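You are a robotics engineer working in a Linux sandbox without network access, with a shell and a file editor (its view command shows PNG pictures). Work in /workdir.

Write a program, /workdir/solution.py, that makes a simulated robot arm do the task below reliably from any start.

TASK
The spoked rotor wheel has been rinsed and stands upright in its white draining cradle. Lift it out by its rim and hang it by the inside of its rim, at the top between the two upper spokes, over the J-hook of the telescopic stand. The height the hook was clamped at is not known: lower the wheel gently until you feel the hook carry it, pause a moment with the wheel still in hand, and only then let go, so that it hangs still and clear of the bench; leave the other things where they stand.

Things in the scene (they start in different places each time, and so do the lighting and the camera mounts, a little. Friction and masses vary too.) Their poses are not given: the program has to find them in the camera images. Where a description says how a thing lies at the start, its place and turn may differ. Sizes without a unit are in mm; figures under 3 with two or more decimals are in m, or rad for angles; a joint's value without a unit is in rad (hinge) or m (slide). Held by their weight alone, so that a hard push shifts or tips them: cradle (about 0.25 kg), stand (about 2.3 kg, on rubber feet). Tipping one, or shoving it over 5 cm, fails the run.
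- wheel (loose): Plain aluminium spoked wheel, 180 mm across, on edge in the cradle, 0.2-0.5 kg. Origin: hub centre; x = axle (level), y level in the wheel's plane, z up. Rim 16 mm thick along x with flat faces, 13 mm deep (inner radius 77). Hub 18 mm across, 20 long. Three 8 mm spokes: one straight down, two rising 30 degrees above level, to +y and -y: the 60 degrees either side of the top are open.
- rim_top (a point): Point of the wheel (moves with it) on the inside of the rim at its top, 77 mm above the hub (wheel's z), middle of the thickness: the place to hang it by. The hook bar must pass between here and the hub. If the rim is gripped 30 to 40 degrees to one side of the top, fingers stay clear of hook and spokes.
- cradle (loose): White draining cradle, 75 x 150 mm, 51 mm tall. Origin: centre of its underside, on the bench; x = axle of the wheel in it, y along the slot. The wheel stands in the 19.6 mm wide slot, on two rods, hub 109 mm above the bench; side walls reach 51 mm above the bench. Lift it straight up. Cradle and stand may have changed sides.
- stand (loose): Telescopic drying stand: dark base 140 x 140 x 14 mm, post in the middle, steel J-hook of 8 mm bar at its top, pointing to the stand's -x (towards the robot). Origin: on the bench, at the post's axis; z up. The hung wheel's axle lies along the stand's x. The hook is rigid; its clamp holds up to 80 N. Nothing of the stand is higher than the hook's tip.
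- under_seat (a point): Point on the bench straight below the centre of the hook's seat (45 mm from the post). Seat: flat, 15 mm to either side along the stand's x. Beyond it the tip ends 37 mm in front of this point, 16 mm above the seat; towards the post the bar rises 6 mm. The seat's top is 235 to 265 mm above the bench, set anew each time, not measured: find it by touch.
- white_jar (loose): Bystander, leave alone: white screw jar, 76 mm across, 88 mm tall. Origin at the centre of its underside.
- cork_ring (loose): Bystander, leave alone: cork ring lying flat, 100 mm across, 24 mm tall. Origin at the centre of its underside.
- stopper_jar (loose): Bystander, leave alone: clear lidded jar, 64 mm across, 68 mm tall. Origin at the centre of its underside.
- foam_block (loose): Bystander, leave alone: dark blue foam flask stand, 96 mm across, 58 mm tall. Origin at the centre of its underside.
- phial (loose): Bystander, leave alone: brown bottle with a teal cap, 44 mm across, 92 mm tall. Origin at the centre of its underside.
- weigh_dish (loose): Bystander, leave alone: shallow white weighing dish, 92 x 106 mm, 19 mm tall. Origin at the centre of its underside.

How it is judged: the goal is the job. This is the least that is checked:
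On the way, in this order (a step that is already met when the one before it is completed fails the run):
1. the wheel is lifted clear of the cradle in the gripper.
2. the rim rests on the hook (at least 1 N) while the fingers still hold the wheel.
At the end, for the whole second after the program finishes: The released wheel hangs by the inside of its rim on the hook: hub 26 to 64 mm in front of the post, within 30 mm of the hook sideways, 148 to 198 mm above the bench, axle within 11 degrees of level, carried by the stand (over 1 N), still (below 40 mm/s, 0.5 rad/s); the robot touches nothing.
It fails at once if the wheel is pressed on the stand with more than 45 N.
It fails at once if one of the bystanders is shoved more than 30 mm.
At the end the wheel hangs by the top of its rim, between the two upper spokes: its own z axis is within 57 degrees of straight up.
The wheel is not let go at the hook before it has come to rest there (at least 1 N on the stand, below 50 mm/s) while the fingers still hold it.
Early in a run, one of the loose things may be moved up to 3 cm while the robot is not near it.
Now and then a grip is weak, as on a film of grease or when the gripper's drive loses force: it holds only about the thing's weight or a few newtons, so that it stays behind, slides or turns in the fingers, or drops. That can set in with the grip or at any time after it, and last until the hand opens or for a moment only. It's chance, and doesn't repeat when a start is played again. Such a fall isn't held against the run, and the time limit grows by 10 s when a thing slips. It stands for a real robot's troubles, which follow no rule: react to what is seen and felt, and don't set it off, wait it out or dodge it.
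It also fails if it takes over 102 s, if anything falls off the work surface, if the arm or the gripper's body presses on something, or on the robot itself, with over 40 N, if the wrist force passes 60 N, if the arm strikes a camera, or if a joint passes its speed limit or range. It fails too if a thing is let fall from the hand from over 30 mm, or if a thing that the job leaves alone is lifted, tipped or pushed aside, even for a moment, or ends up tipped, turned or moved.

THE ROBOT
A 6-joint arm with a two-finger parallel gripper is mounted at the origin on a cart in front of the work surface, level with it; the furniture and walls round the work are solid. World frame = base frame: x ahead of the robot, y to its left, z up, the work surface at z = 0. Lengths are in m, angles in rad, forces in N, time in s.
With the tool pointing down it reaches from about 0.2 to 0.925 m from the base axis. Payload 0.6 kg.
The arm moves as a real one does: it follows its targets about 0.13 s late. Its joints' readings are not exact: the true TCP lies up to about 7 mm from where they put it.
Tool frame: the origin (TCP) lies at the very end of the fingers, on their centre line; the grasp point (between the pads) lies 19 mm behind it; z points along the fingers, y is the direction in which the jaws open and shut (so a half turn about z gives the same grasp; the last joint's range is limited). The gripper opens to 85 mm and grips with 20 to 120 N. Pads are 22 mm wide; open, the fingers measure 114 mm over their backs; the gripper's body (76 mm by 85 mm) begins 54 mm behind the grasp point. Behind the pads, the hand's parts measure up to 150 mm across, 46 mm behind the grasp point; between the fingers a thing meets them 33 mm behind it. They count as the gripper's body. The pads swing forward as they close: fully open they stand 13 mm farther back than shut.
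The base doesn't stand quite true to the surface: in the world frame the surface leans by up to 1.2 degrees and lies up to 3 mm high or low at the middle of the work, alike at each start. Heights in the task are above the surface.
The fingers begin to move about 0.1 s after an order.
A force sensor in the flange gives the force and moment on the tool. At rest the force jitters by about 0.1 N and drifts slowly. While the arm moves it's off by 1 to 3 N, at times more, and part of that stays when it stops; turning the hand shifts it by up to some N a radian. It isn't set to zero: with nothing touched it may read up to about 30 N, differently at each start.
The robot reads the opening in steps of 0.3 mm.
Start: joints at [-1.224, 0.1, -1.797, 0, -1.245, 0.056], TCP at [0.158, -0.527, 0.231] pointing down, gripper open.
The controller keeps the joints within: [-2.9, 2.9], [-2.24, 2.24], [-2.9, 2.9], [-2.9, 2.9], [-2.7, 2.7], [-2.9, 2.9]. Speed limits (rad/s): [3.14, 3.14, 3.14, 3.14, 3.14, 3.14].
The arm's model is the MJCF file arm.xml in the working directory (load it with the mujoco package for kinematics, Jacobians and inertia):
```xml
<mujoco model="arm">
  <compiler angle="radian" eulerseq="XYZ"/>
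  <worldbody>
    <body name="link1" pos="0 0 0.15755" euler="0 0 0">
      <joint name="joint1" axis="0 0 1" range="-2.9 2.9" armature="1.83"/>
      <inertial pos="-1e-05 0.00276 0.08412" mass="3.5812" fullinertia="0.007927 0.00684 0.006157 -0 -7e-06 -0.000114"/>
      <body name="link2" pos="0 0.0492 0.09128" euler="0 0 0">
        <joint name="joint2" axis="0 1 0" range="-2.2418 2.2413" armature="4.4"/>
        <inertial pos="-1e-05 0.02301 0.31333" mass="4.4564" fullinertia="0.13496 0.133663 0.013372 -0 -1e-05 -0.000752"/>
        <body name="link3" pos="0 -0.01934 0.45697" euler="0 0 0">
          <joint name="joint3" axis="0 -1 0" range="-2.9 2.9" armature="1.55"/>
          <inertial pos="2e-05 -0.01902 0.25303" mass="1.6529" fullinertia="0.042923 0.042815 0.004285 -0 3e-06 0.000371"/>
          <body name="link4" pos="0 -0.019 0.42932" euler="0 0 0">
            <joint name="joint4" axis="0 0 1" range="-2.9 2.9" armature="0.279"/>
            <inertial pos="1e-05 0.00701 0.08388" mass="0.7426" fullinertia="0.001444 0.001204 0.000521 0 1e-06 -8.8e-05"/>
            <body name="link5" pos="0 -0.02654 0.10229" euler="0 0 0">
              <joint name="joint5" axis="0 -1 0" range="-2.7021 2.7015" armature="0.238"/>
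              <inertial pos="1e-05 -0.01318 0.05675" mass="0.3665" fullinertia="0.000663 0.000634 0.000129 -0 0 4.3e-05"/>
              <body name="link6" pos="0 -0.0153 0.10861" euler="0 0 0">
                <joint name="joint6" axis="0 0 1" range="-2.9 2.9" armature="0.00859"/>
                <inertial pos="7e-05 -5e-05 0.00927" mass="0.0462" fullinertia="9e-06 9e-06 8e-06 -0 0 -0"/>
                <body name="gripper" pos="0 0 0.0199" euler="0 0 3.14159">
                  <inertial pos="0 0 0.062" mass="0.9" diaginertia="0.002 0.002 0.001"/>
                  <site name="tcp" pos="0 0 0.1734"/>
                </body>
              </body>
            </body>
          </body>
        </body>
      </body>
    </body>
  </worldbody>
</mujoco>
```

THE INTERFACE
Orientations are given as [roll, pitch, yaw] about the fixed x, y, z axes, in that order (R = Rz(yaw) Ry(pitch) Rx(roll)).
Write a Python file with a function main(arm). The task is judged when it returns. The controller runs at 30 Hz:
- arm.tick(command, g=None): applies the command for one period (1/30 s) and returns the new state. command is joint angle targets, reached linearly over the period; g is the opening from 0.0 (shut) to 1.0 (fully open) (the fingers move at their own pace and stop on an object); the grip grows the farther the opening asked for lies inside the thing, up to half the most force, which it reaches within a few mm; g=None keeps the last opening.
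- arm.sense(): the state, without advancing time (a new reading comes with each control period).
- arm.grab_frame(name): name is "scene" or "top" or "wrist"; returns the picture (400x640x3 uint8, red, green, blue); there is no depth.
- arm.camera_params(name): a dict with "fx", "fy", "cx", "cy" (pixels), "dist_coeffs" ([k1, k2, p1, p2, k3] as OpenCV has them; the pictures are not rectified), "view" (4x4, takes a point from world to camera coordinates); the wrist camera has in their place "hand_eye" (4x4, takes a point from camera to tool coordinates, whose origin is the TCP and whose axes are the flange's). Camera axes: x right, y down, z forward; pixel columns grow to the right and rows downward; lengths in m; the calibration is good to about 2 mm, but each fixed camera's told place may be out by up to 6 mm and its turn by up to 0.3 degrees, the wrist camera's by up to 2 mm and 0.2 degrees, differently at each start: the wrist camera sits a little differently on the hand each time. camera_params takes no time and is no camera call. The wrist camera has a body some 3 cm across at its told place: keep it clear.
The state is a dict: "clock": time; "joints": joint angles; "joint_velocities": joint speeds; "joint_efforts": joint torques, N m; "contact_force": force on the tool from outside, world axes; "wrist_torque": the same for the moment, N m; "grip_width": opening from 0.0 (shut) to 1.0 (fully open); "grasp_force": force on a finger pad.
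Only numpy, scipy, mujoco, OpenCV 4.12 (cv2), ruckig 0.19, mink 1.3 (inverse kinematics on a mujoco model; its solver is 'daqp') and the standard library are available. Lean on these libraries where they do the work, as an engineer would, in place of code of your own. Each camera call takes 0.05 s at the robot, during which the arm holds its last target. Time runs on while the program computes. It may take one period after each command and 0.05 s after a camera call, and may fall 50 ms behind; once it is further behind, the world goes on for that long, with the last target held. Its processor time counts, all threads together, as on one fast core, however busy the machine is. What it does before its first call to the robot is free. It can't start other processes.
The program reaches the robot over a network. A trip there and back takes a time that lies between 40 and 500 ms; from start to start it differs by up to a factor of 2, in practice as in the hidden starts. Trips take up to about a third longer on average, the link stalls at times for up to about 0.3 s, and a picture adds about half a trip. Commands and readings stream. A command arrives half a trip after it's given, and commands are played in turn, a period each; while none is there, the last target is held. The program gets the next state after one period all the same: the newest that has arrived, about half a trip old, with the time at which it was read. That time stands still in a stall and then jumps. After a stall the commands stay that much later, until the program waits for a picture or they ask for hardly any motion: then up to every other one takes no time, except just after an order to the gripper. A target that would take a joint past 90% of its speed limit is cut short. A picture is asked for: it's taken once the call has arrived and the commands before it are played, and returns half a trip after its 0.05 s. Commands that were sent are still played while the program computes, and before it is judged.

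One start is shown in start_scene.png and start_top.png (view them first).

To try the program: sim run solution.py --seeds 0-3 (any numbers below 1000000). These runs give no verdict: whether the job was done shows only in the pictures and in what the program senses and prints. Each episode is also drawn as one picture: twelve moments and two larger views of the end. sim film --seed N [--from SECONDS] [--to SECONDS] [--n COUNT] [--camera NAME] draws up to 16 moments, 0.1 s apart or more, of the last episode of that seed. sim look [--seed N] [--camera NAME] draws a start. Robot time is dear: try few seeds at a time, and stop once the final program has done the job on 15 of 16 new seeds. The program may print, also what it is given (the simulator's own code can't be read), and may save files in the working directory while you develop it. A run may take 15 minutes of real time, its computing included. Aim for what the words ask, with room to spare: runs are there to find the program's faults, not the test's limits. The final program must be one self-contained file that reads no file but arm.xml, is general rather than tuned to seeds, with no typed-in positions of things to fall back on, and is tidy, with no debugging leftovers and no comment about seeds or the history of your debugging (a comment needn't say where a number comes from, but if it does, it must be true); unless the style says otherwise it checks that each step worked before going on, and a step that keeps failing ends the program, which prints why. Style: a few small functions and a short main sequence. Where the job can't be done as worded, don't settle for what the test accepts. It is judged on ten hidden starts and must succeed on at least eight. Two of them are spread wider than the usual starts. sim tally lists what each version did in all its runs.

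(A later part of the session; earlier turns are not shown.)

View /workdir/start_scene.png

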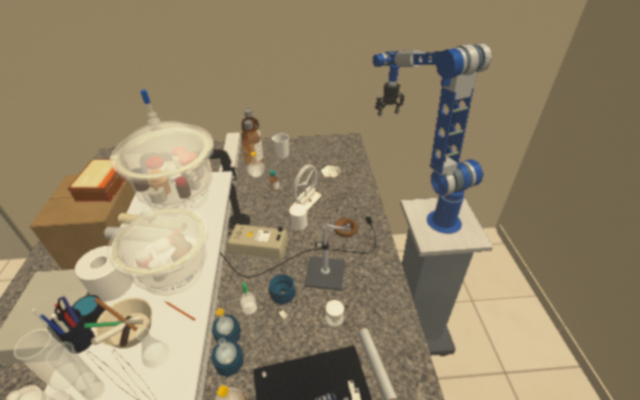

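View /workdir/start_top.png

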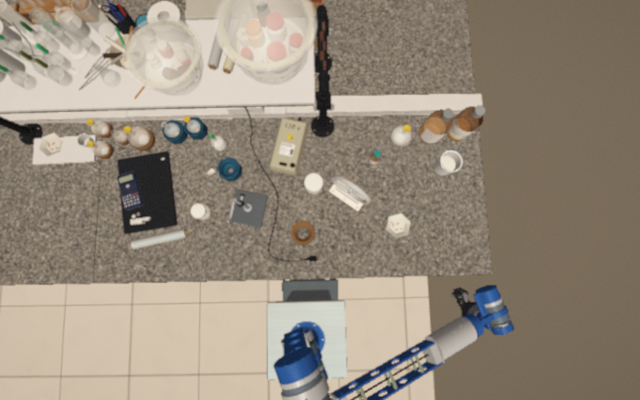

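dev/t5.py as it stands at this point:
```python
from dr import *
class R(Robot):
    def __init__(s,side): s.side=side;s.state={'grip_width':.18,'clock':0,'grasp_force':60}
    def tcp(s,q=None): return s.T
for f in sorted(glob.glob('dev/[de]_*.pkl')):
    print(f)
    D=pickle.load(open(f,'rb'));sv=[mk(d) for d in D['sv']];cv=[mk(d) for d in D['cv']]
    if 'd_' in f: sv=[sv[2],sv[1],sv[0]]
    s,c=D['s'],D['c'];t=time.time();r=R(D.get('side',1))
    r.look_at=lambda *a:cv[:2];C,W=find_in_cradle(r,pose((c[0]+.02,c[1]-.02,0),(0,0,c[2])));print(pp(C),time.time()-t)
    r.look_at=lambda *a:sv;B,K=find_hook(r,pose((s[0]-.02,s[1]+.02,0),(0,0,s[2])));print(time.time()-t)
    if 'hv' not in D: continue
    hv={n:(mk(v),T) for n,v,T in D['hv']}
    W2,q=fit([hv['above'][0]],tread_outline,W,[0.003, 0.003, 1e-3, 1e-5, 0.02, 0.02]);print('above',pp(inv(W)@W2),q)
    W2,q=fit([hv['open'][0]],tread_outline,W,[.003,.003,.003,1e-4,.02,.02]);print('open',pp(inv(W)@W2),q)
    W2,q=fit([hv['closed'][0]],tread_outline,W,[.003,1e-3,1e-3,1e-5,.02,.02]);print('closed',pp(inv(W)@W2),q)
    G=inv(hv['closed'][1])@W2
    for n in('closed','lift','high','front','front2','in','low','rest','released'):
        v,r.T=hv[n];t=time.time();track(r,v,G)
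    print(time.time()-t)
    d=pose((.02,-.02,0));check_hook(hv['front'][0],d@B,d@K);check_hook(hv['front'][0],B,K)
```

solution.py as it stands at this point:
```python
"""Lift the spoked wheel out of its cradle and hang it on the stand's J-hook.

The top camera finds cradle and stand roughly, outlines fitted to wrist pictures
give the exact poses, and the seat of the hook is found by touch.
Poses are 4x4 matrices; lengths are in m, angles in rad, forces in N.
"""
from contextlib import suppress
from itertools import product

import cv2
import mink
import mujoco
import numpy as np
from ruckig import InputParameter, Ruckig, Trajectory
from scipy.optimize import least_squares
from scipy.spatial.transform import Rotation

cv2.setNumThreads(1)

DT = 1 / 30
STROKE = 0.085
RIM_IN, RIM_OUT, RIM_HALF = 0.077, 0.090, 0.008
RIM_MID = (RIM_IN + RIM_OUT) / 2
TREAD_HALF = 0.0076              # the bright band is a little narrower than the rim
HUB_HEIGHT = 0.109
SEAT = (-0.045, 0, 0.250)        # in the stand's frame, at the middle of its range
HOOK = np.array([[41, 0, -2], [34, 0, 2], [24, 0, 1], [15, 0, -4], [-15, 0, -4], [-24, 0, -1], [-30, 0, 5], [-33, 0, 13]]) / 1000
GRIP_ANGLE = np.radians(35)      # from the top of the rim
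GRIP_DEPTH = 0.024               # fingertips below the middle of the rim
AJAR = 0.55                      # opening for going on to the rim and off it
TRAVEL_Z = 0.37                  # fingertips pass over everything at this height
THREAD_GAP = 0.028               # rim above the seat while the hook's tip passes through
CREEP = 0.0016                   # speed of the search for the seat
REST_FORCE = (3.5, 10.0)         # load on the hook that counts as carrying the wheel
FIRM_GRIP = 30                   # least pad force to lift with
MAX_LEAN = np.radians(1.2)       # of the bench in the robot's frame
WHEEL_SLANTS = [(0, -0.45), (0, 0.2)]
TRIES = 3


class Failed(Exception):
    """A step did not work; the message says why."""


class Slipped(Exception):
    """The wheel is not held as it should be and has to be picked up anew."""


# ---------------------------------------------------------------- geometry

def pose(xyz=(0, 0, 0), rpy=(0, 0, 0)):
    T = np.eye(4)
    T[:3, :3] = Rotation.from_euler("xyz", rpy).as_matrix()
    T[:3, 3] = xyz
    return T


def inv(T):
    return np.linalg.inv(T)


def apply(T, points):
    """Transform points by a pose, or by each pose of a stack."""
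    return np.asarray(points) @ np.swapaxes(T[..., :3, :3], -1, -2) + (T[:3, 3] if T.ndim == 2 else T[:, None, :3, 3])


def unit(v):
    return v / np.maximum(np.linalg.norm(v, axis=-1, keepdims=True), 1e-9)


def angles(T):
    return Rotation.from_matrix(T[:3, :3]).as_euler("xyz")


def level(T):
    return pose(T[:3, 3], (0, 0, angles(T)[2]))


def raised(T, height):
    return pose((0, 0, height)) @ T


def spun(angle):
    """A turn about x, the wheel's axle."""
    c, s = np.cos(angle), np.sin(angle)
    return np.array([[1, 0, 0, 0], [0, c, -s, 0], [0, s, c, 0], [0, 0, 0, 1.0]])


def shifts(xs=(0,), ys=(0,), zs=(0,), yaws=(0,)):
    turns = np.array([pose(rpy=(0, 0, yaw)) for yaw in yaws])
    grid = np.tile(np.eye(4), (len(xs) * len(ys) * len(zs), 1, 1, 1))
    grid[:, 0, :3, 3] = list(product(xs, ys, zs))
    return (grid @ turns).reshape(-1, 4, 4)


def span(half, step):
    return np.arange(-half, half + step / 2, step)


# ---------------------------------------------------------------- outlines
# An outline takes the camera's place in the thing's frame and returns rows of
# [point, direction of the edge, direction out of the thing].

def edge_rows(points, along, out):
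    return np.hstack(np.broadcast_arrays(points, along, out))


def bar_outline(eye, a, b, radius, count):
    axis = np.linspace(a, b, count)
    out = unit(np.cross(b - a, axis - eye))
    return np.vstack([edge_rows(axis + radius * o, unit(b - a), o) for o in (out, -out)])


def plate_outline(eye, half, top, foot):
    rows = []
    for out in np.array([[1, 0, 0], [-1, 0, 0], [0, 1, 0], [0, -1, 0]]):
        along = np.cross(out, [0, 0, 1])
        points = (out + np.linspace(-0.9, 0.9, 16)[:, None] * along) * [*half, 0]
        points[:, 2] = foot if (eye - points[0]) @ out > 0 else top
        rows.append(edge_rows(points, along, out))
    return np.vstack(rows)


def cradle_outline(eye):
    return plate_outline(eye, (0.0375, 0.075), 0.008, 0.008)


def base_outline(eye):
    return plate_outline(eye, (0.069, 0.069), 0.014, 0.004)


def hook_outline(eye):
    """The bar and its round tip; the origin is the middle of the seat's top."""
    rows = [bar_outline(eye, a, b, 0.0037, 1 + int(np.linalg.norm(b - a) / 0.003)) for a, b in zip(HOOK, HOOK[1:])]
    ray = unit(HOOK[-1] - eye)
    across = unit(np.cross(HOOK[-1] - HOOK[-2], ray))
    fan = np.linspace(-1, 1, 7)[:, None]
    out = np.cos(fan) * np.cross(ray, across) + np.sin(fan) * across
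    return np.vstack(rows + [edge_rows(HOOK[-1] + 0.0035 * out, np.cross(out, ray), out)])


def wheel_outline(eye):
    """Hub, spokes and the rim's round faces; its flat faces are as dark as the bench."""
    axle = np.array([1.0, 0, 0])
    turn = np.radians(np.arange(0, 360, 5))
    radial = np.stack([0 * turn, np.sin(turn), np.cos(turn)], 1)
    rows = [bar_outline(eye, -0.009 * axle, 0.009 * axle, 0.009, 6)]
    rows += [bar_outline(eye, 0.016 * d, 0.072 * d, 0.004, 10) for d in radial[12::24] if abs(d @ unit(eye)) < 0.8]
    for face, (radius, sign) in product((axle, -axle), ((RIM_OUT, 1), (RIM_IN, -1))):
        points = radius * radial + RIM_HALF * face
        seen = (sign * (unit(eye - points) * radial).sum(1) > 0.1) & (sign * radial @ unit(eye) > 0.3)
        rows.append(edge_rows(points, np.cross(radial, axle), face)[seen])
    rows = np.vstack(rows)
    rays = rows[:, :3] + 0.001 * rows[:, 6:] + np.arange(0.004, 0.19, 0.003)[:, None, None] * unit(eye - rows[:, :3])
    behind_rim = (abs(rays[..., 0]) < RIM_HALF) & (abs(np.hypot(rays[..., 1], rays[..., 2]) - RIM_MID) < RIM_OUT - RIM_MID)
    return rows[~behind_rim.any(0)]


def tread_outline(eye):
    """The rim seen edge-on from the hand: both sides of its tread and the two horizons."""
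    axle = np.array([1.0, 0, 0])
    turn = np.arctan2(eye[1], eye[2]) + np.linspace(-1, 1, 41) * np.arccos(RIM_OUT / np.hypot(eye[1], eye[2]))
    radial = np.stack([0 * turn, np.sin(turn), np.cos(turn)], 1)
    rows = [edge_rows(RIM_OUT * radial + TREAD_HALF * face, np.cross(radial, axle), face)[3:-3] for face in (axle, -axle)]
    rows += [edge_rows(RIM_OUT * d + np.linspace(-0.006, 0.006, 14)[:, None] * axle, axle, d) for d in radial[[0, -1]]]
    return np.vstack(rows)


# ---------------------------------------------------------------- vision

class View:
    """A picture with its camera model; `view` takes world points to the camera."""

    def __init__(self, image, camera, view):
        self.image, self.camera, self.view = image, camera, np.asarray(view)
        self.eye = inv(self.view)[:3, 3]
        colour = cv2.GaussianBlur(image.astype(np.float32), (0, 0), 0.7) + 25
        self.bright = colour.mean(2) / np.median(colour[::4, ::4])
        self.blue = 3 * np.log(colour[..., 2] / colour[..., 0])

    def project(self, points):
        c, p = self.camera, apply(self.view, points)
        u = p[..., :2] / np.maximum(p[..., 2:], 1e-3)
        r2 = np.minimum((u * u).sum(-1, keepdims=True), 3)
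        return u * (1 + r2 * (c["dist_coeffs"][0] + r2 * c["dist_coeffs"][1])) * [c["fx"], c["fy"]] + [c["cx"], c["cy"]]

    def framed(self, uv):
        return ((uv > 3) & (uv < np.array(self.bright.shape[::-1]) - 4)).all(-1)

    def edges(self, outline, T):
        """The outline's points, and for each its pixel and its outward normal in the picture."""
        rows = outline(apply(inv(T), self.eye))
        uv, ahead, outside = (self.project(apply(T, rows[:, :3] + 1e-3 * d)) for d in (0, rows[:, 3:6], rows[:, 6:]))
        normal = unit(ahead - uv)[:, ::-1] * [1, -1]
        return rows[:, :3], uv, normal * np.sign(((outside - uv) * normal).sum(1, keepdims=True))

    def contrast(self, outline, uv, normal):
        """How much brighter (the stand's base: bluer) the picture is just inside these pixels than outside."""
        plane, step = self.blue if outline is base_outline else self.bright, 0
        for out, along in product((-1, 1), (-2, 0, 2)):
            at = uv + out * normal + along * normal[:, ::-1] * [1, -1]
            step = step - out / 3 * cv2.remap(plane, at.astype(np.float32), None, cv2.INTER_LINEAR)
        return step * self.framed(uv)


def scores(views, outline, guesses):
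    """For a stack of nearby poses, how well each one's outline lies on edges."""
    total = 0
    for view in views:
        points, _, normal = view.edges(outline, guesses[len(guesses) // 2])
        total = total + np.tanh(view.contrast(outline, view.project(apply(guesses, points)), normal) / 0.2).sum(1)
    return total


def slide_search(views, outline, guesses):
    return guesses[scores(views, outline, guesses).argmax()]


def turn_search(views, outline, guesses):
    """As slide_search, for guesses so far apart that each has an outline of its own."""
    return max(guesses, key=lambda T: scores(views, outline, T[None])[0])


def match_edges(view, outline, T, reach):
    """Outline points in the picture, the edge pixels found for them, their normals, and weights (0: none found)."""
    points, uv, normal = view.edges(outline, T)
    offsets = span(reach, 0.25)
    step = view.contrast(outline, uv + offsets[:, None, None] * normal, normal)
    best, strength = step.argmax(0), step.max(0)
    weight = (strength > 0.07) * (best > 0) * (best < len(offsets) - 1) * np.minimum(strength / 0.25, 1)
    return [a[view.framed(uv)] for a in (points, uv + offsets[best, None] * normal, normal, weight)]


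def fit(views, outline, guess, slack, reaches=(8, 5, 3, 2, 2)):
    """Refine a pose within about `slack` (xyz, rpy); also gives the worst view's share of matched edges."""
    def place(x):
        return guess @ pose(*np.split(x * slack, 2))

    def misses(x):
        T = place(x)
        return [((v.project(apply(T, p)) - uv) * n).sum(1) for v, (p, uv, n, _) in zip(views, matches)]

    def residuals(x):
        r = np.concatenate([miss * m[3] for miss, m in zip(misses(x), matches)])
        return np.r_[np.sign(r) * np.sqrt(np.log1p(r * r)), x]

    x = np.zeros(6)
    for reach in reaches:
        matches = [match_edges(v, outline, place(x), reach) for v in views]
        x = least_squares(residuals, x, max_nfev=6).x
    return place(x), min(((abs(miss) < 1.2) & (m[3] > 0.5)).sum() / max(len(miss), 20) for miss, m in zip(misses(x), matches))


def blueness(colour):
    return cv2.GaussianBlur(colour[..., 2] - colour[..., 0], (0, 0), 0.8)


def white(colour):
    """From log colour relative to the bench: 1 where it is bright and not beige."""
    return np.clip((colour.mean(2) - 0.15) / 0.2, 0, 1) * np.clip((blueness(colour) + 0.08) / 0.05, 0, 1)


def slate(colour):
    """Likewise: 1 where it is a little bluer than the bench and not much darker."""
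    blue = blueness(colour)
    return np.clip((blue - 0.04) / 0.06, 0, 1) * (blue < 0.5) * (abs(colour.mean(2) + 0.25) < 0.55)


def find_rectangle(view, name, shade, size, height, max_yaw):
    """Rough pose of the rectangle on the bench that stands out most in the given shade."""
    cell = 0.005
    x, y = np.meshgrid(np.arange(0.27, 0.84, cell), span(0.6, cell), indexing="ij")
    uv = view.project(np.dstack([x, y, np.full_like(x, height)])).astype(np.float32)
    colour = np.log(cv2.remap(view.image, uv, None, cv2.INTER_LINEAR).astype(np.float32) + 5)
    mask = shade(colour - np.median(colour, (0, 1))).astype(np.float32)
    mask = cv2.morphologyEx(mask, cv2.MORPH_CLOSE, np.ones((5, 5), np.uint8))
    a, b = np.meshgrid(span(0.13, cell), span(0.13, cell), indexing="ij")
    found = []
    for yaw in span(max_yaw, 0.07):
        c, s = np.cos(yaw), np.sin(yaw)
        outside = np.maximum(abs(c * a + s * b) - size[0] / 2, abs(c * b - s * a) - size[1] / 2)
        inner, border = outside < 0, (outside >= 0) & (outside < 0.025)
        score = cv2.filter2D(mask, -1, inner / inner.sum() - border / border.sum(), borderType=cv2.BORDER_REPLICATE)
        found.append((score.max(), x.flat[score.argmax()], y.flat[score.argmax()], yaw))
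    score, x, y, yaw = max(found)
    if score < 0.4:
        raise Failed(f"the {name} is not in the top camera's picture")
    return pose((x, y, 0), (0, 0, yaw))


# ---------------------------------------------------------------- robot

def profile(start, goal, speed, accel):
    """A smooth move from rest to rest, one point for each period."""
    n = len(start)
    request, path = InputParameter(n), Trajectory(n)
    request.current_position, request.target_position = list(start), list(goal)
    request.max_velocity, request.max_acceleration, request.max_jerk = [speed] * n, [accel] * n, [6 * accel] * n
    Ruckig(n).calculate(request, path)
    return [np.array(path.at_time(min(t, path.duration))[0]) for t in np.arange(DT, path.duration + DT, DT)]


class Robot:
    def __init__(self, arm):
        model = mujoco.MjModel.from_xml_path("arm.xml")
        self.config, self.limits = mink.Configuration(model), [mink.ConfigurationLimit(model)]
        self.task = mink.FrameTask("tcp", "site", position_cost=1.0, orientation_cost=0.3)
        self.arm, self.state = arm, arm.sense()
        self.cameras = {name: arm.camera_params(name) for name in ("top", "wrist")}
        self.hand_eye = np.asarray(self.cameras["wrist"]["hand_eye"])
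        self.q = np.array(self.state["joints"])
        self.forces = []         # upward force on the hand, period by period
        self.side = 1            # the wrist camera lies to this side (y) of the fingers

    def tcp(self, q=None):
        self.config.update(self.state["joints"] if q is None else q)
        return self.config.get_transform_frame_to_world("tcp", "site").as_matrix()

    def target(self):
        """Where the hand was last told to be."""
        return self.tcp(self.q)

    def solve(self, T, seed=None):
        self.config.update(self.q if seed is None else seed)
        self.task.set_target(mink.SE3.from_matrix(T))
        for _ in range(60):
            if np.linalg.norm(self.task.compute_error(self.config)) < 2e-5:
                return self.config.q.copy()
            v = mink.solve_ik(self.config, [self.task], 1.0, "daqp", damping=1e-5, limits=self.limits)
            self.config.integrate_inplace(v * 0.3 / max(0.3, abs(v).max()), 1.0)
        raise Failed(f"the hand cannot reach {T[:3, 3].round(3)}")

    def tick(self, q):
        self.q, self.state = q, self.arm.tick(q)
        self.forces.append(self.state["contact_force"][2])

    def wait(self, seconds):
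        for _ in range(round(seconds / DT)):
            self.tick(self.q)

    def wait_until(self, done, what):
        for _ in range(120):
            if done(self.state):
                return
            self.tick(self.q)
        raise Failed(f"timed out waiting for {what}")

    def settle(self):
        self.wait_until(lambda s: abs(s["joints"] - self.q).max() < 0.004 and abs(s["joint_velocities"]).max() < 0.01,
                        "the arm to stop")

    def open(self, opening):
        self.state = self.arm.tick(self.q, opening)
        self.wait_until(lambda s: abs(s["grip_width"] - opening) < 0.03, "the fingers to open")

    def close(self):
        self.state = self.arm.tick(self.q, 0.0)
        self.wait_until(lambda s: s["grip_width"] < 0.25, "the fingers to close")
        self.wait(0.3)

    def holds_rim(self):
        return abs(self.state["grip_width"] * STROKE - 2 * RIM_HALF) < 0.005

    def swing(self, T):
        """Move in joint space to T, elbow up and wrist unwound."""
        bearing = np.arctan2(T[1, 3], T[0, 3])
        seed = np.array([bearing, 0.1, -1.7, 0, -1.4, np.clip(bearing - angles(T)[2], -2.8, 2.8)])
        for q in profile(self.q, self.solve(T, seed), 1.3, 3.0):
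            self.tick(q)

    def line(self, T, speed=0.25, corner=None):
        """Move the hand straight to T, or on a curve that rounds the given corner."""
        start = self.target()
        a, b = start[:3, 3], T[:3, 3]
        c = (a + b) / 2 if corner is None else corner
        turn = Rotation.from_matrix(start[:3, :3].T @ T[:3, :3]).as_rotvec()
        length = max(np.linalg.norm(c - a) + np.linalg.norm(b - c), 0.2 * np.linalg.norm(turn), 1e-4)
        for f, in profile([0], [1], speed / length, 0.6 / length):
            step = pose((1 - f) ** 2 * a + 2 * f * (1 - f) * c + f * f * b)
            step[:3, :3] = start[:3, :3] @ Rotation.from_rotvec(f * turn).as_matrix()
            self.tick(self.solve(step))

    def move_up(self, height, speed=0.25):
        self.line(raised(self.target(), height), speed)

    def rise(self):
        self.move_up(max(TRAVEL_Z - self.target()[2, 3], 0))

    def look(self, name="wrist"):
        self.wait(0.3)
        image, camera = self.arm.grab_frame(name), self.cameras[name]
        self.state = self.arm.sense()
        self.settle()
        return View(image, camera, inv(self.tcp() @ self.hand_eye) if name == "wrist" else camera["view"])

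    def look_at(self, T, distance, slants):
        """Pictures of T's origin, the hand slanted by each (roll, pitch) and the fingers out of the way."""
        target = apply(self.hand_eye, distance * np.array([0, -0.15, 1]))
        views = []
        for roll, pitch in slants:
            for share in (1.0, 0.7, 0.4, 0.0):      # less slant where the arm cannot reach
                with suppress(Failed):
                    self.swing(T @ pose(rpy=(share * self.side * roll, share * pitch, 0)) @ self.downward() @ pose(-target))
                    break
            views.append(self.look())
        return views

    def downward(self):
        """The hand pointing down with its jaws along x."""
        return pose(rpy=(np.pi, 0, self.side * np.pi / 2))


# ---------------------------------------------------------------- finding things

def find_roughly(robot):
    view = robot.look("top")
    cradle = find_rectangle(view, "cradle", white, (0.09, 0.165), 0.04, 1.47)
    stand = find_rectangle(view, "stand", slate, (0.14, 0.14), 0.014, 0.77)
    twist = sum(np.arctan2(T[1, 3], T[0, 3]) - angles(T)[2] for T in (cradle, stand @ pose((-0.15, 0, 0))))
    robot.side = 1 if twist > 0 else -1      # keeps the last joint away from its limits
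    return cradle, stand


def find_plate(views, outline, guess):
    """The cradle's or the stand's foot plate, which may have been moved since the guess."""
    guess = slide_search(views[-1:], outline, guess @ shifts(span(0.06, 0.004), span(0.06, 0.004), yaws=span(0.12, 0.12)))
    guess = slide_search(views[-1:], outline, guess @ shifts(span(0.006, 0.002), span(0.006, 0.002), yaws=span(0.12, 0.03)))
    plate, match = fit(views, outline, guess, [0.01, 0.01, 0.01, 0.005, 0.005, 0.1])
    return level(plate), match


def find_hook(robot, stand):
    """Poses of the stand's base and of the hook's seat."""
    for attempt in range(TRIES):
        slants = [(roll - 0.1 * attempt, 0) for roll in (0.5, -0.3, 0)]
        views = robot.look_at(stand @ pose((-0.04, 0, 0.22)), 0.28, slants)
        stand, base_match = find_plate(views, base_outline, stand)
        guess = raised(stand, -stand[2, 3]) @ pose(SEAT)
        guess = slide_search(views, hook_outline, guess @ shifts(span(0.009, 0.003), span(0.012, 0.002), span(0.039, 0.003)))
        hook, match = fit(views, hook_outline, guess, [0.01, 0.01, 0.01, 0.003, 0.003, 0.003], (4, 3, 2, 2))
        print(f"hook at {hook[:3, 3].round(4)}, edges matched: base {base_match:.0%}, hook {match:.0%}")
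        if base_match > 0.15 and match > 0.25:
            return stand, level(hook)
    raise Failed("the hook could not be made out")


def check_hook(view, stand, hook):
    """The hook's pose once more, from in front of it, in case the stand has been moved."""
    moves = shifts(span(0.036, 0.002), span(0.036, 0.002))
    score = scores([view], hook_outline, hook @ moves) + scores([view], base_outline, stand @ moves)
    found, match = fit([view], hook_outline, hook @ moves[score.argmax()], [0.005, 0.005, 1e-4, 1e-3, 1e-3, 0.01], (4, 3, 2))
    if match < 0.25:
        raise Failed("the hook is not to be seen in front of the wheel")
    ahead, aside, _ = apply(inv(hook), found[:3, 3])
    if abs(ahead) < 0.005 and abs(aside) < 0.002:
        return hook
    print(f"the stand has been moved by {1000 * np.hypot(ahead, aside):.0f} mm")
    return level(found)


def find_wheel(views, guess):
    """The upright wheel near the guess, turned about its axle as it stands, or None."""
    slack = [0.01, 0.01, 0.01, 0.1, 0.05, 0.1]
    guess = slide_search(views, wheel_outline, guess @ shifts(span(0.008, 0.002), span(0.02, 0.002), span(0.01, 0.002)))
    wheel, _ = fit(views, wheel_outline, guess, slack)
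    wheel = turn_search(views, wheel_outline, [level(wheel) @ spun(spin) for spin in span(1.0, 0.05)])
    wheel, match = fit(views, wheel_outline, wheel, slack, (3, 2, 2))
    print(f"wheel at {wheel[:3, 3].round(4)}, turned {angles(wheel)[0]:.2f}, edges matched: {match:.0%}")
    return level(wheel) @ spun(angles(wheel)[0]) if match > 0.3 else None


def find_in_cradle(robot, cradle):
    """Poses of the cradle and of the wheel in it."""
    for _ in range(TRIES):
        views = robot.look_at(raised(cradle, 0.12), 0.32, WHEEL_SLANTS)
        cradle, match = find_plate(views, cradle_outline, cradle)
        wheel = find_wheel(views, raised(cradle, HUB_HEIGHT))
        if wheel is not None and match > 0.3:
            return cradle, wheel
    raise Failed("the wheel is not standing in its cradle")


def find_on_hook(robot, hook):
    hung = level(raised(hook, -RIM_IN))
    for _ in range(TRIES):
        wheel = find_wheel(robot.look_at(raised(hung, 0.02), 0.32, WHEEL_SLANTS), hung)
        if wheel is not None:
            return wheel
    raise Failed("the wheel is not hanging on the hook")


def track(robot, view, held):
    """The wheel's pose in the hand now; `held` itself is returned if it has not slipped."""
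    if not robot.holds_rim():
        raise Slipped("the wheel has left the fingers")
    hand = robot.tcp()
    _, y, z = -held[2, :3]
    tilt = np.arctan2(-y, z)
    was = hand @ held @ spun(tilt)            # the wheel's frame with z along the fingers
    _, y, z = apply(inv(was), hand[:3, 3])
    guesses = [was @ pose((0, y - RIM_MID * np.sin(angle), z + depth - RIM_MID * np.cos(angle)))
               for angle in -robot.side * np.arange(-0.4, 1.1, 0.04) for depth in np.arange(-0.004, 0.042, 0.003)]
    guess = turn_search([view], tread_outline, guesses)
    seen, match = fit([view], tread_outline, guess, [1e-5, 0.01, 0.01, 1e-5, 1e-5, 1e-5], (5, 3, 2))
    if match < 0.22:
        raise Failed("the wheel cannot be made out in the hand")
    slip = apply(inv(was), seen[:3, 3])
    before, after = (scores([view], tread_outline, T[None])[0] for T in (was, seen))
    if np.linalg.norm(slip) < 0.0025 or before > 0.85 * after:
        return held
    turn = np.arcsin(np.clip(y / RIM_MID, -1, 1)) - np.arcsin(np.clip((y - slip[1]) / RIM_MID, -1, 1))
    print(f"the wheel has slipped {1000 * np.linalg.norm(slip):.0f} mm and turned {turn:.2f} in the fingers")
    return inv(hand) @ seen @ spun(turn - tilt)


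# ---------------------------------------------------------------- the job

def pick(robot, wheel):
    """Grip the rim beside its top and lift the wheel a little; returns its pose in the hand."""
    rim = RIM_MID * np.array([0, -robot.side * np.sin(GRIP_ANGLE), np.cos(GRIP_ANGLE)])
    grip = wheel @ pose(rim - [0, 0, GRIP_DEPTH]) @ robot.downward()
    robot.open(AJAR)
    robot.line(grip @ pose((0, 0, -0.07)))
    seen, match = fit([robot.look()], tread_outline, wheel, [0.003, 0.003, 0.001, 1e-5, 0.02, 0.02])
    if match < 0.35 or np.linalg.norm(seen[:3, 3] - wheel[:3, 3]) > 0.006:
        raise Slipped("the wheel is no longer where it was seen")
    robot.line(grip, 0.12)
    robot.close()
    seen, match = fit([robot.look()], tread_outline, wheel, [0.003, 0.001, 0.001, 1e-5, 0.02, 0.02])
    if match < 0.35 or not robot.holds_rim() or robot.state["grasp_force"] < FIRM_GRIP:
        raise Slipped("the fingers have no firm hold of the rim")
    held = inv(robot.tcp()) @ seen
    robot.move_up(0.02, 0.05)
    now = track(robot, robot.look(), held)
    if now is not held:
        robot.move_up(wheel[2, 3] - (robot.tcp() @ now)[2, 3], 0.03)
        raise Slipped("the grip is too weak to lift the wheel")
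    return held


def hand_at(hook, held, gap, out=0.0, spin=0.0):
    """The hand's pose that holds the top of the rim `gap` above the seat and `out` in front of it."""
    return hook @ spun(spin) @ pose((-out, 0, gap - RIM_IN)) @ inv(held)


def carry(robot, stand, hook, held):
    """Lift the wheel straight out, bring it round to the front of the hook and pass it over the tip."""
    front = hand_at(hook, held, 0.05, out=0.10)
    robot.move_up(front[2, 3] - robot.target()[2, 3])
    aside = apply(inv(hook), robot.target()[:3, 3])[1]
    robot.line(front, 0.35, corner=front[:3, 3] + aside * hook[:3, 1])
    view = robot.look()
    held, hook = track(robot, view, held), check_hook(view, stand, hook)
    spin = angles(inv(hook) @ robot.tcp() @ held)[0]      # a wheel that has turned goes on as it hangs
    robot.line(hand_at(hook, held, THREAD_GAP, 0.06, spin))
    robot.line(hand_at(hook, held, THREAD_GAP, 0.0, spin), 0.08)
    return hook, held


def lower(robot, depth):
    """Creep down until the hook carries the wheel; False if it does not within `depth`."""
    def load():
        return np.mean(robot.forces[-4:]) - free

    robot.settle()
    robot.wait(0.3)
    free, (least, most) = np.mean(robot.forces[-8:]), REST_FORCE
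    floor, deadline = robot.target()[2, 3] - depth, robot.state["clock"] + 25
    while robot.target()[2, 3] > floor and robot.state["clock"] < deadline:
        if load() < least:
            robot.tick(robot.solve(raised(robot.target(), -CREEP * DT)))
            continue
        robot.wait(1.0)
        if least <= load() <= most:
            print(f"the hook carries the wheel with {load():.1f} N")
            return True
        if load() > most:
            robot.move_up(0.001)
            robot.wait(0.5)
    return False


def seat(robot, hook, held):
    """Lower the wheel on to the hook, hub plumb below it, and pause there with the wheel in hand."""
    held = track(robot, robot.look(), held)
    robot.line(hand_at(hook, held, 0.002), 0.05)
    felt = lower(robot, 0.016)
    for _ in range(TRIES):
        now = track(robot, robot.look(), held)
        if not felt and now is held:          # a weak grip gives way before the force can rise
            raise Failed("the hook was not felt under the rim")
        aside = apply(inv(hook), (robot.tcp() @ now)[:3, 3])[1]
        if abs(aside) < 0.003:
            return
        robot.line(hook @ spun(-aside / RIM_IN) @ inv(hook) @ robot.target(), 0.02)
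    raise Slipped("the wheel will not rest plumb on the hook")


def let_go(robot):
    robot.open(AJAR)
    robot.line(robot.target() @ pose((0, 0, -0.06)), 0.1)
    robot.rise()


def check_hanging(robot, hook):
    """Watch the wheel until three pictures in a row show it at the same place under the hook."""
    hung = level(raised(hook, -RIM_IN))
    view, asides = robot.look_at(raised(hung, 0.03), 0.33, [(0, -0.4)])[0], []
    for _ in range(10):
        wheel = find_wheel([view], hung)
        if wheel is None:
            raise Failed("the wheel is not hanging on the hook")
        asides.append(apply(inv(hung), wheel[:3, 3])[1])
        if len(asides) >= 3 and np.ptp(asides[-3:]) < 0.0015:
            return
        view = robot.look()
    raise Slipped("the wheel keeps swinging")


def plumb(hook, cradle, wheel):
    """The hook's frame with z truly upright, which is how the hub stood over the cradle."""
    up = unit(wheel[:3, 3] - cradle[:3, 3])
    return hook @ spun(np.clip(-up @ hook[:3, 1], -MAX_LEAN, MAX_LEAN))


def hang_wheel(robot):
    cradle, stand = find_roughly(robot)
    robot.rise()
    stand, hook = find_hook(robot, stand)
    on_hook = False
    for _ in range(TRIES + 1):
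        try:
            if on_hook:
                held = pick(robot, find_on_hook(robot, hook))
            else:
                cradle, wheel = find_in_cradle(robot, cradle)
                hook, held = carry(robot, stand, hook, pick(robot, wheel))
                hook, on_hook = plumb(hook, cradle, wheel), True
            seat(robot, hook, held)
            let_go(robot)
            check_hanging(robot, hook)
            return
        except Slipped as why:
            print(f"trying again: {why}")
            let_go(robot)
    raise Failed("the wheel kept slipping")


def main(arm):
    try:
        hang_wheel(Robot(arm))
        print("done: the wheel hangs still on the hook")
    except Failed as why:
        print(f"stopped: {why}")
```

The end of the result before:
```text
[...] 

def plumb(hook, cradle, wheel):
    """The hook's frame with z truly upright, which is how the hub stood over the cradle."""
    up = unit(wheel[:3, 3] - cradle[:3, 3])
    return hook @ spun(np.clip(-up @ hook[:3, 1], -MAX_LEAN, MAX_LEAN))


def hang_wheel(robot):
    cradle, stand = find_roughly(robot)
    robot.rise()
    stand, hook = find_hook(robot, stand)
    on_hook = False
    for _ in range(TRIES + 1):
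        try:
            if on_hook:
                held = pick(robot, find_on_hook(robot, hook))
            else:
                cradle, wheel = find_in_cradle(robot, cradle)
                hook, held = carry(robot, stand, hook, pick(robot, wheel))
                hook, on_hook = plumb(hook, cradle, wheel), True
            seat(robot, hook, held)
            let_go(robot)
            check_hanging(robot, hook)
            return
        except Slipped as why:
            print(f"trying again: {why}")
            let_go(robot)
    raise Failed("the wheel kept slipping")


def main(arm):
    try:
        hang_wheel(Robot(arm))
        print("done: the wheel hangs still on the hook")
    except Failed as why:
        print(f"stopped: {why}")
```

```bash
cd /workdir; python - <<'E'
s=open('solution.py').read()
def R(a,b):
    global s
    assert a in s,a
    s=s.replace(a,b)
R('''def inv(T):
    return np.linalg.inv(T)


''','')
R("from ruckig import","from numpy.linalg import inv\nfrom ruckig import")
R("STROKE = 0.085\n","STROKE = 0.085                   # the gripper's full opening\n")
R('''HOOK = np.array([[41, 0, -2], [34, 0, 2], [24, 0, 1], [15, 0, -4], [-15, 0, -4], [-24, 0, -1], [-30, 0, 5], [-33, 0, 13]]) / 1000''',
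'''HOOK = np.array([[41, 0, -2], [34, 0, 2], [24, 0, 1], [15, 0, -4],      # the bar's centre line, post to tip
                 [-15, 0, -4], [-24, 0, -1], [-30, 0, 5], [-33, 0, 13]]) / 1000''')
R("def shifts(xs=(0,), ys=(0,), zs=(0,), yaws=(0,)):\n",'def shifts(xs, ys, zs=(0,), yaws=(0,)):\n    """A stack of poses, one for each combination."""\n')
R('''    behind_rim = (abs(rays[..., 0]) < RIM_HALF) & (abs(np.hypot(rays[..., 1], rays[..., 2]) - RIM_MID) < RIM_OUT - RIM_MID)
''','''    radius = np.hypot(rays[..., 1], rays[..., 2])
    behind_rim = (abs(rays[..., 0]) < RIM_HALF) & (radius > RIM_IN) & (radius < RIM_OUT)
''')
R('''    rows = [edge_rows(RIM_OUT * radial + TREAD_HALF * face, np.cross(radial, axle), face)[3:-3] for face in (axle, -axle)]
    rows += [edge_rows(RIM_OUT * d + np.linspace(-0.006, 0.006, 14)[:, None] * axle, axle, d) for d in radial[[0, -1]]]
''','''    along, across = np.cross(radial, axle), np.linspace(-0.006, 0.006, 14)[:, None] * axle
    rows = [edge_rows(RIM_OUT * radial + TREAD_HALF * face, along, face)[3:-3] for face in (axle, -axle)]
    rows += [edge_rows(RIM_OUT * d + across, axle, d) for d in radial[[0, -1]]]
''')
R('''        return u * (1 + r2 * (c["dist_coeffs"][0] + r2 * c["dist_coeffs"][1])) * [c["fx"], c["fy"]] + [c["cx"], c["cy"]]
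''','''        k1, k2 = c["dist_coeffs"][:2]
        return u * (1 + r2 * (k1 + r2 * k2)) * [c["fx"], c["fy"]] + [c["cx"], c["cy"]]
''')
R('''    return place(x), min(((abs(miss) < 1.2) & (m[3] > 0.5)).sum() / max(len(miss), 20) for miss, m in zip(misses(x), matches))
''','''    hits = [(abs(miss) < 1.2) & (m[3] > 0.5) for miss, m in zip(misses(x), matches)]
    return place(x), min(hit.sum() / max(len(hit), 20) for hit in hits)
''')
R("    found = []\n    for yaw","    found, inland = [], (x > 0.32) & (x < 0.78) & (abs(y) < 0.54)\n    for yaw")
R('''        score = cv2.filter2D(mask, -1, inner / inner.sum() - border / border.sum(), borderType=cv2.BORDER_REPLICATE)
''','''        score = inland * cv2.filter2D(mask, -1, inner / inner.sum() - border / border.sum())
''')
R('''        self.wait_until(lambda s: abs(s["joints"] - self.q).max() < 0.004 and abs(s["joint_velocities"]).max() < 0.01,
                        "the arm to stop")''','''        self.wait_until(lambda s: abs(s["joints"] - self.q).max() < 0.004 and abs(s["joint_velocities"]).max() < 0.01,
                        "the arm to stop")''')
R('''                with suppress(Failed):
                    self.swing(T @ pose(rpy=(share * self.side * roll, share * pitch, 0)) @ self.downward() @ pose(-target))
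''','''                slant = pose(rpy=(share * self.side * roll, share * pitch, 0))
                with suppress(Failed):
                    self.swing(T @ slant @ self.downward() @ pose(-target))
''')
R('''    guess = slide_search(views[-1:], outline, guess @ shifts(span(0.06, 0.004), span(0.06, 0.004), yaws=span(0.12, 0.12)))
    guess = slide_search(views[-1:], outline, guess @ shifts(span(0.006, 0.002), span(0.006, 0.002), yaws=span(0.12, 0.03)))
''','''    for offsets, yaws in ((span(0.06, 0.004), span(0.12, 0.12)), (span(0.006, 0.002), span(0.12, 0.03))):
        guess = slide_search(views[-1:], outline, guess @ shifts(offsets, offsets, yaws=yaws))
''')
R('''        guess = raised(stand, -stand[2, 3]) @ pose(SEAT)
        guess = slide_search(views, hook_outline, guess @ shifts(span(0.009, 0.003), span(0.012, 0.002), span(0.039, 0.003)))
''','''        moves = shifts(span(0.009, 0.003), span(0.012, 0.002), span(0.039, 0.003))
        guess = slide_search(views, hook_outline, raised(stand, -stand[2, 3]) @ pose(SEAT) @ moves)
''')
R('''    found, match = fit([view], hook_outline, hook @ moves[score.argmax()], [0.005, 0.005, 1e-4, 1e-3, 1e-3, 0.01], (4, 3, 2))
''','''    guess = hook @ moves[score.argmax()]
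    found, match = fit([view], hook_outline, guess, [0.005, 0.005, 1e-4, 1e-3, 1e-3, 0.01], (4, 3, 2))
''')
R('''    guess = slide_search(views, wheel_outline, guess @ shifts(span(0.008, 0.002), span(0.02, 0.002), span(0.01, 0.002)))
    wheel, _ = fit(views, wheel_outline, guess, slack)
''','''    moves = shifts(span(0.008, 0.002), span(0.02, 0.002), span(0.01, 0.002))
    wheel, _ = fit(views, wheel_outline, slide_search(views, wheel_outline, guess @ moves), slack)
''')
R("def find_roughly(robot):\n",'def find_roughly(robot):\n    """Cradle and stand from the top camera; also chooses which way round the hand works."""\n')
R("def find_on_hook(robot, hook):\n",'def find_on_hook(robot, hook):\n    """The pose of a wheel that has dropped or been left on the hook."""\n')
R("def let_go(robot):\n",'def let_go(robot):\n    """Open the fingers and draw them back off the rim."""\n')
open('solution.py','w').write(s)
E
awk 'length>120{print FILENAME": "FNR}' solution.py; python dev/t5.py | grep -E '^(hook|wheel at|the stand)' | head -8; sim run solution.py --seeds 100-107
```

```text
wheel at [0.6001 0.2669 0.0942], turned -0.02, edges matched: 59%
hook at [ 0.482  -0.2214  0.2366], edges matched: base 77%, hook 48%
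wheel at [ 0.5424 -0.2459  0.1032], turned -0.04, edges matched: 61%
hook at [0.5146 0.2662 0.2379], edges matched: base 56%, hook 37%
wheel at [ 0.508  -0.1222  0.1036], turned -0.00, edges matched: 57%
hook at [0.542  0.3386 0.2468], edges matched: base 78%, hook 58%
wheel at [0.5783 0.2636 0.0939], turned -0.02, edges matched: 62%
hook at [ 0.5099 -0.1642  0.2383], edges matched: base 50%, hook 69%
seed 100: ran (49.7 s, 3.31 s of it while the program computed)
  peaks (forces smoothed over 0.04 s; joint_speed as a share of its limit): {'wrist_N': 6.25, 'joint_speed': 0.42}
  printed:
    hook at [0.4953 0.3423 0.2313], edges matched: base 0%, hook 0%
    hook at [0.4955 0.3424 0.2299], edges matched: base 45%, hook 59%
    wheel at [ 0.5959 -0.2039  0.1013], turned -0.07, edges matched: 61%
    the hook carries the wheel with 7.7 N
    wheel at [0.4971 0.3396 0.1423], turned 0.03, edges matched: 82%
    wheel at [0.4978 0.3384 0.1426], turned 0.02, edges matched: 83%
    wheel at [0.4972 0.3395 0.1429], turned 0.03, edges matched: 82%
    done: the wheel hangs still on the hook
seed 101: ran (45.32 s, 4.17 s of it while the program computed)
  peaks (forces smoothed over 0.04 s; joint_speed as a share of its limit): {'wrist_N': 5.91, 'joint_speed': 0.4}
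  printed:
    hook at [ 0.5564 -0.2307  0.2508], edges matched: base 34%, hook 56%
    wheel at [0.5701 0.2082 0.0963], turned 0.04, edges matched: 63%
    the hook carries the wheel with 8.2 N
    wheel at [ 0.5573 -0.2287  0.1648], turned -0.06, edges matched: 88%
    wheel at [ 0.5577 -0.2303  0.1653], turned -0.08, edges matched: 87%
    wheel at [ 0.5574 -0.229   0.1653], turned -0.06, edges matched: 90%
    wheel at [ 0.5575 -0.2294  0.1652], turned -0.06, edges matched: 88%
    done: the wheel hangs still on the hook
seed 102: ran (45.41 s, 2.77 s of it while the program computed)
  peaks (forces smoothed over 0.04 s; joint_speed as a share of its limit): {'wrist_N': 5.68, 'joint_speed': 0.39}
  printed:
    hook at [ 0.5611 -0.1658  0.2473], edges matched: base 56%, hook 58%
    wheel at [0.5531 0.3151 0.0936], turned -0.14, edges matched: 55%
    the hook carries the wheel with 9.7 N
    wheel at [ 0.5634 -0.1676  0.161 ], turned 0.08, edges matched: 82%
    wheel at [ 0.5638 -0.1678  0.1611], turned 0.09, edges matched: 81%
    wheel at [ 0.5637 -0.1684  0.1613], turned 0.07, edges matched: 84%
    done: the wheel hangs still on the hook
seed 103: ran (44.4 s, 3.11 s of it while the program computed)
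  peaks (forces smoothed over 0.04 s; joint_speed as a share of its limit): {'wrist_N': 5.48, 'joint_speed': 0.42}
  printed:
    hook at [0.4859 0.2721 0.2562], edges matched: base 64%, hook 56%
    wheel at [ 0.5942 -0.346   0.1044], turned 0.05, edges matched: 65%
    the hook carries the wheel with 8.8 N
    wheel at [0.4868 0.2711 0.1679], turned -0.09, edges matched: 90%
    wheel at [0.4869 0.2717 0.1683], turned -0.08, edges matched: 89%
    wheel at [0.4869 0.2716 0.1685], turned -0.09, edges matched: 88%
    done: the wheel hangs still on the hook
seed 104: ran (46.39 s, 3.73 s of it while the program computed)
  peaks (forces smoothed over 0.04 s; joint_speed as a share of its limit): {'wrist_N': 5.65, 'joint_speed': 0.42}
  printed:
    hook at [ 0.5038 -0.2593  0.2612], edges matched: base 53%, hook 45%
    wheel at [0.592  0.2566 0.0942], turned 0.01, edges matched: 55%
    the hook carries the wheel with 7.9 N
    wheel at [ 0.5052 -0.2568  0.1743], turned -0.00, edges matched: 84%
    wheel at [ 0.505  -0.2588  0.1747], turned -0.03, edges matched: 81%
    wheel at [ 0.5051 -0.2578  0.1746], turned -0.01, edges matched: 81%
    wheel at [ 0.505  -0.259   0.1747], turned -0.03, edges matched: 84%
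    done: the wheel hangs still on the hook
seed 105: ran (55.73 s, 4.12 s of it while the program computed)
  peaks (forces smoothed over 0.04 s; joint_speed as a share of its limit): {'wrist_N': 5.64, 'joint_speed': 0.41}
  printed:
    hook at [0.4831 0.3022 0.2316], edges matched: base 61%, hook 79%
    wheel at [ 0.6148 -0.2012  0.1019], turned -0.08, edges matched: 66%
    the wheel has slipped 8 mm and turned -0.08 in the fingers
    trying again: the grip is too weak to lift the wheel
    wheel at [ 0.6166 -0.2002  0.1018], turned -0.10, edges matched: 59%
    the hook carries the wheel with 9.1 N
    wheel at [0.4842 0.2991 0.1442], turned 0.00, edges matched: 88%
    wheel at [0.4842 0.2999 0.1449], turned 0.00, edges matched: 86%
    wheel at [0.4842 0.2996 0.1448], turned 0.00, edges matched: 86%
    done: the wheel hangs still on the hook
seed 106: ran (43.56 s, 3.17 s of it while the program computed)
  peaks (forces smoothed over 0.04 s; joint_speed as a share of its limit): {'wrist_N': 5.91, 'joint_speed': 0.39}
  printed:
    hook at [ 0.4717 -0.1371  0.2382], edges matched: base 62%, hook 69%
    wheel at [0.4835 0.3211 0.0958], turned 0.00, edges matched: 46%
    the hook carries the wheel with 8.6 N
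    wheel at [ 0.4722 -0.1386  0.1509], turned -0.04, edges matched: 72%
    wheel at [ 0.472  -0.14    0.1515], turned -0.06, edges matched: 72%
    wheel at [ 0.4721 -0.14    0.1513], turned -0.06, edges matched: 72%
    done: the wheel hangs still on the hook
seed 107: ran (48.37 s, 3.55 s of it while the program computed)
  peaks (forces smoothed over 0.04 s; joint_speed as a share of its limit): {'wrist_N': 6.11, 'joint_speed': 0.41}
  printed:
    hook at [0.4219 0.2289 0.2535], edges matched: base 48%, hook 77%
    wheel at [ 0.5392 -0.2125  0.1022], turned -0.08, edges matched: 57%
    the hook carries the wheel with 8.3 N
    wheel at [0.4237 0.2251 0.1644], turned 0.04, edges matched: 84%
    wheel at [0.4234 0.2261 0.1651], turned 0.05, edges matched: 83%
    wheel at [0.4238 0.2242 0.1645], turned 0.03, edges matched: 83%
    wheel at [0.4235 0.2256 0.1648], turned 0.05, edges matched: 84%
    wheel at [0.4236 0.2249 0.1647], turned 0.03, edges matched: 84%
    done: the wheel hangs still on the hook
seed 100 drawn, picture: /workdir/pics/film_27_100.png
seed 101 drawn, picture: /workdir/pics/film_27_101.png
seed 102 drawn, picture: /workdir/pics/film_27_102.png
seed 103 drawn, picture: /workdir/pics/film_27_103.png
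seed 104 drawn, picture: /workdir/pics/film_27_104.png
seed 105 drawn, picture: /workdir/pics/film_27_105.png
seed 106 drawn, picture: /workdir/pics/film_27_106.png
seed 107 drawn, picture: /workdir/pics/film_27_107.png
8 run
```

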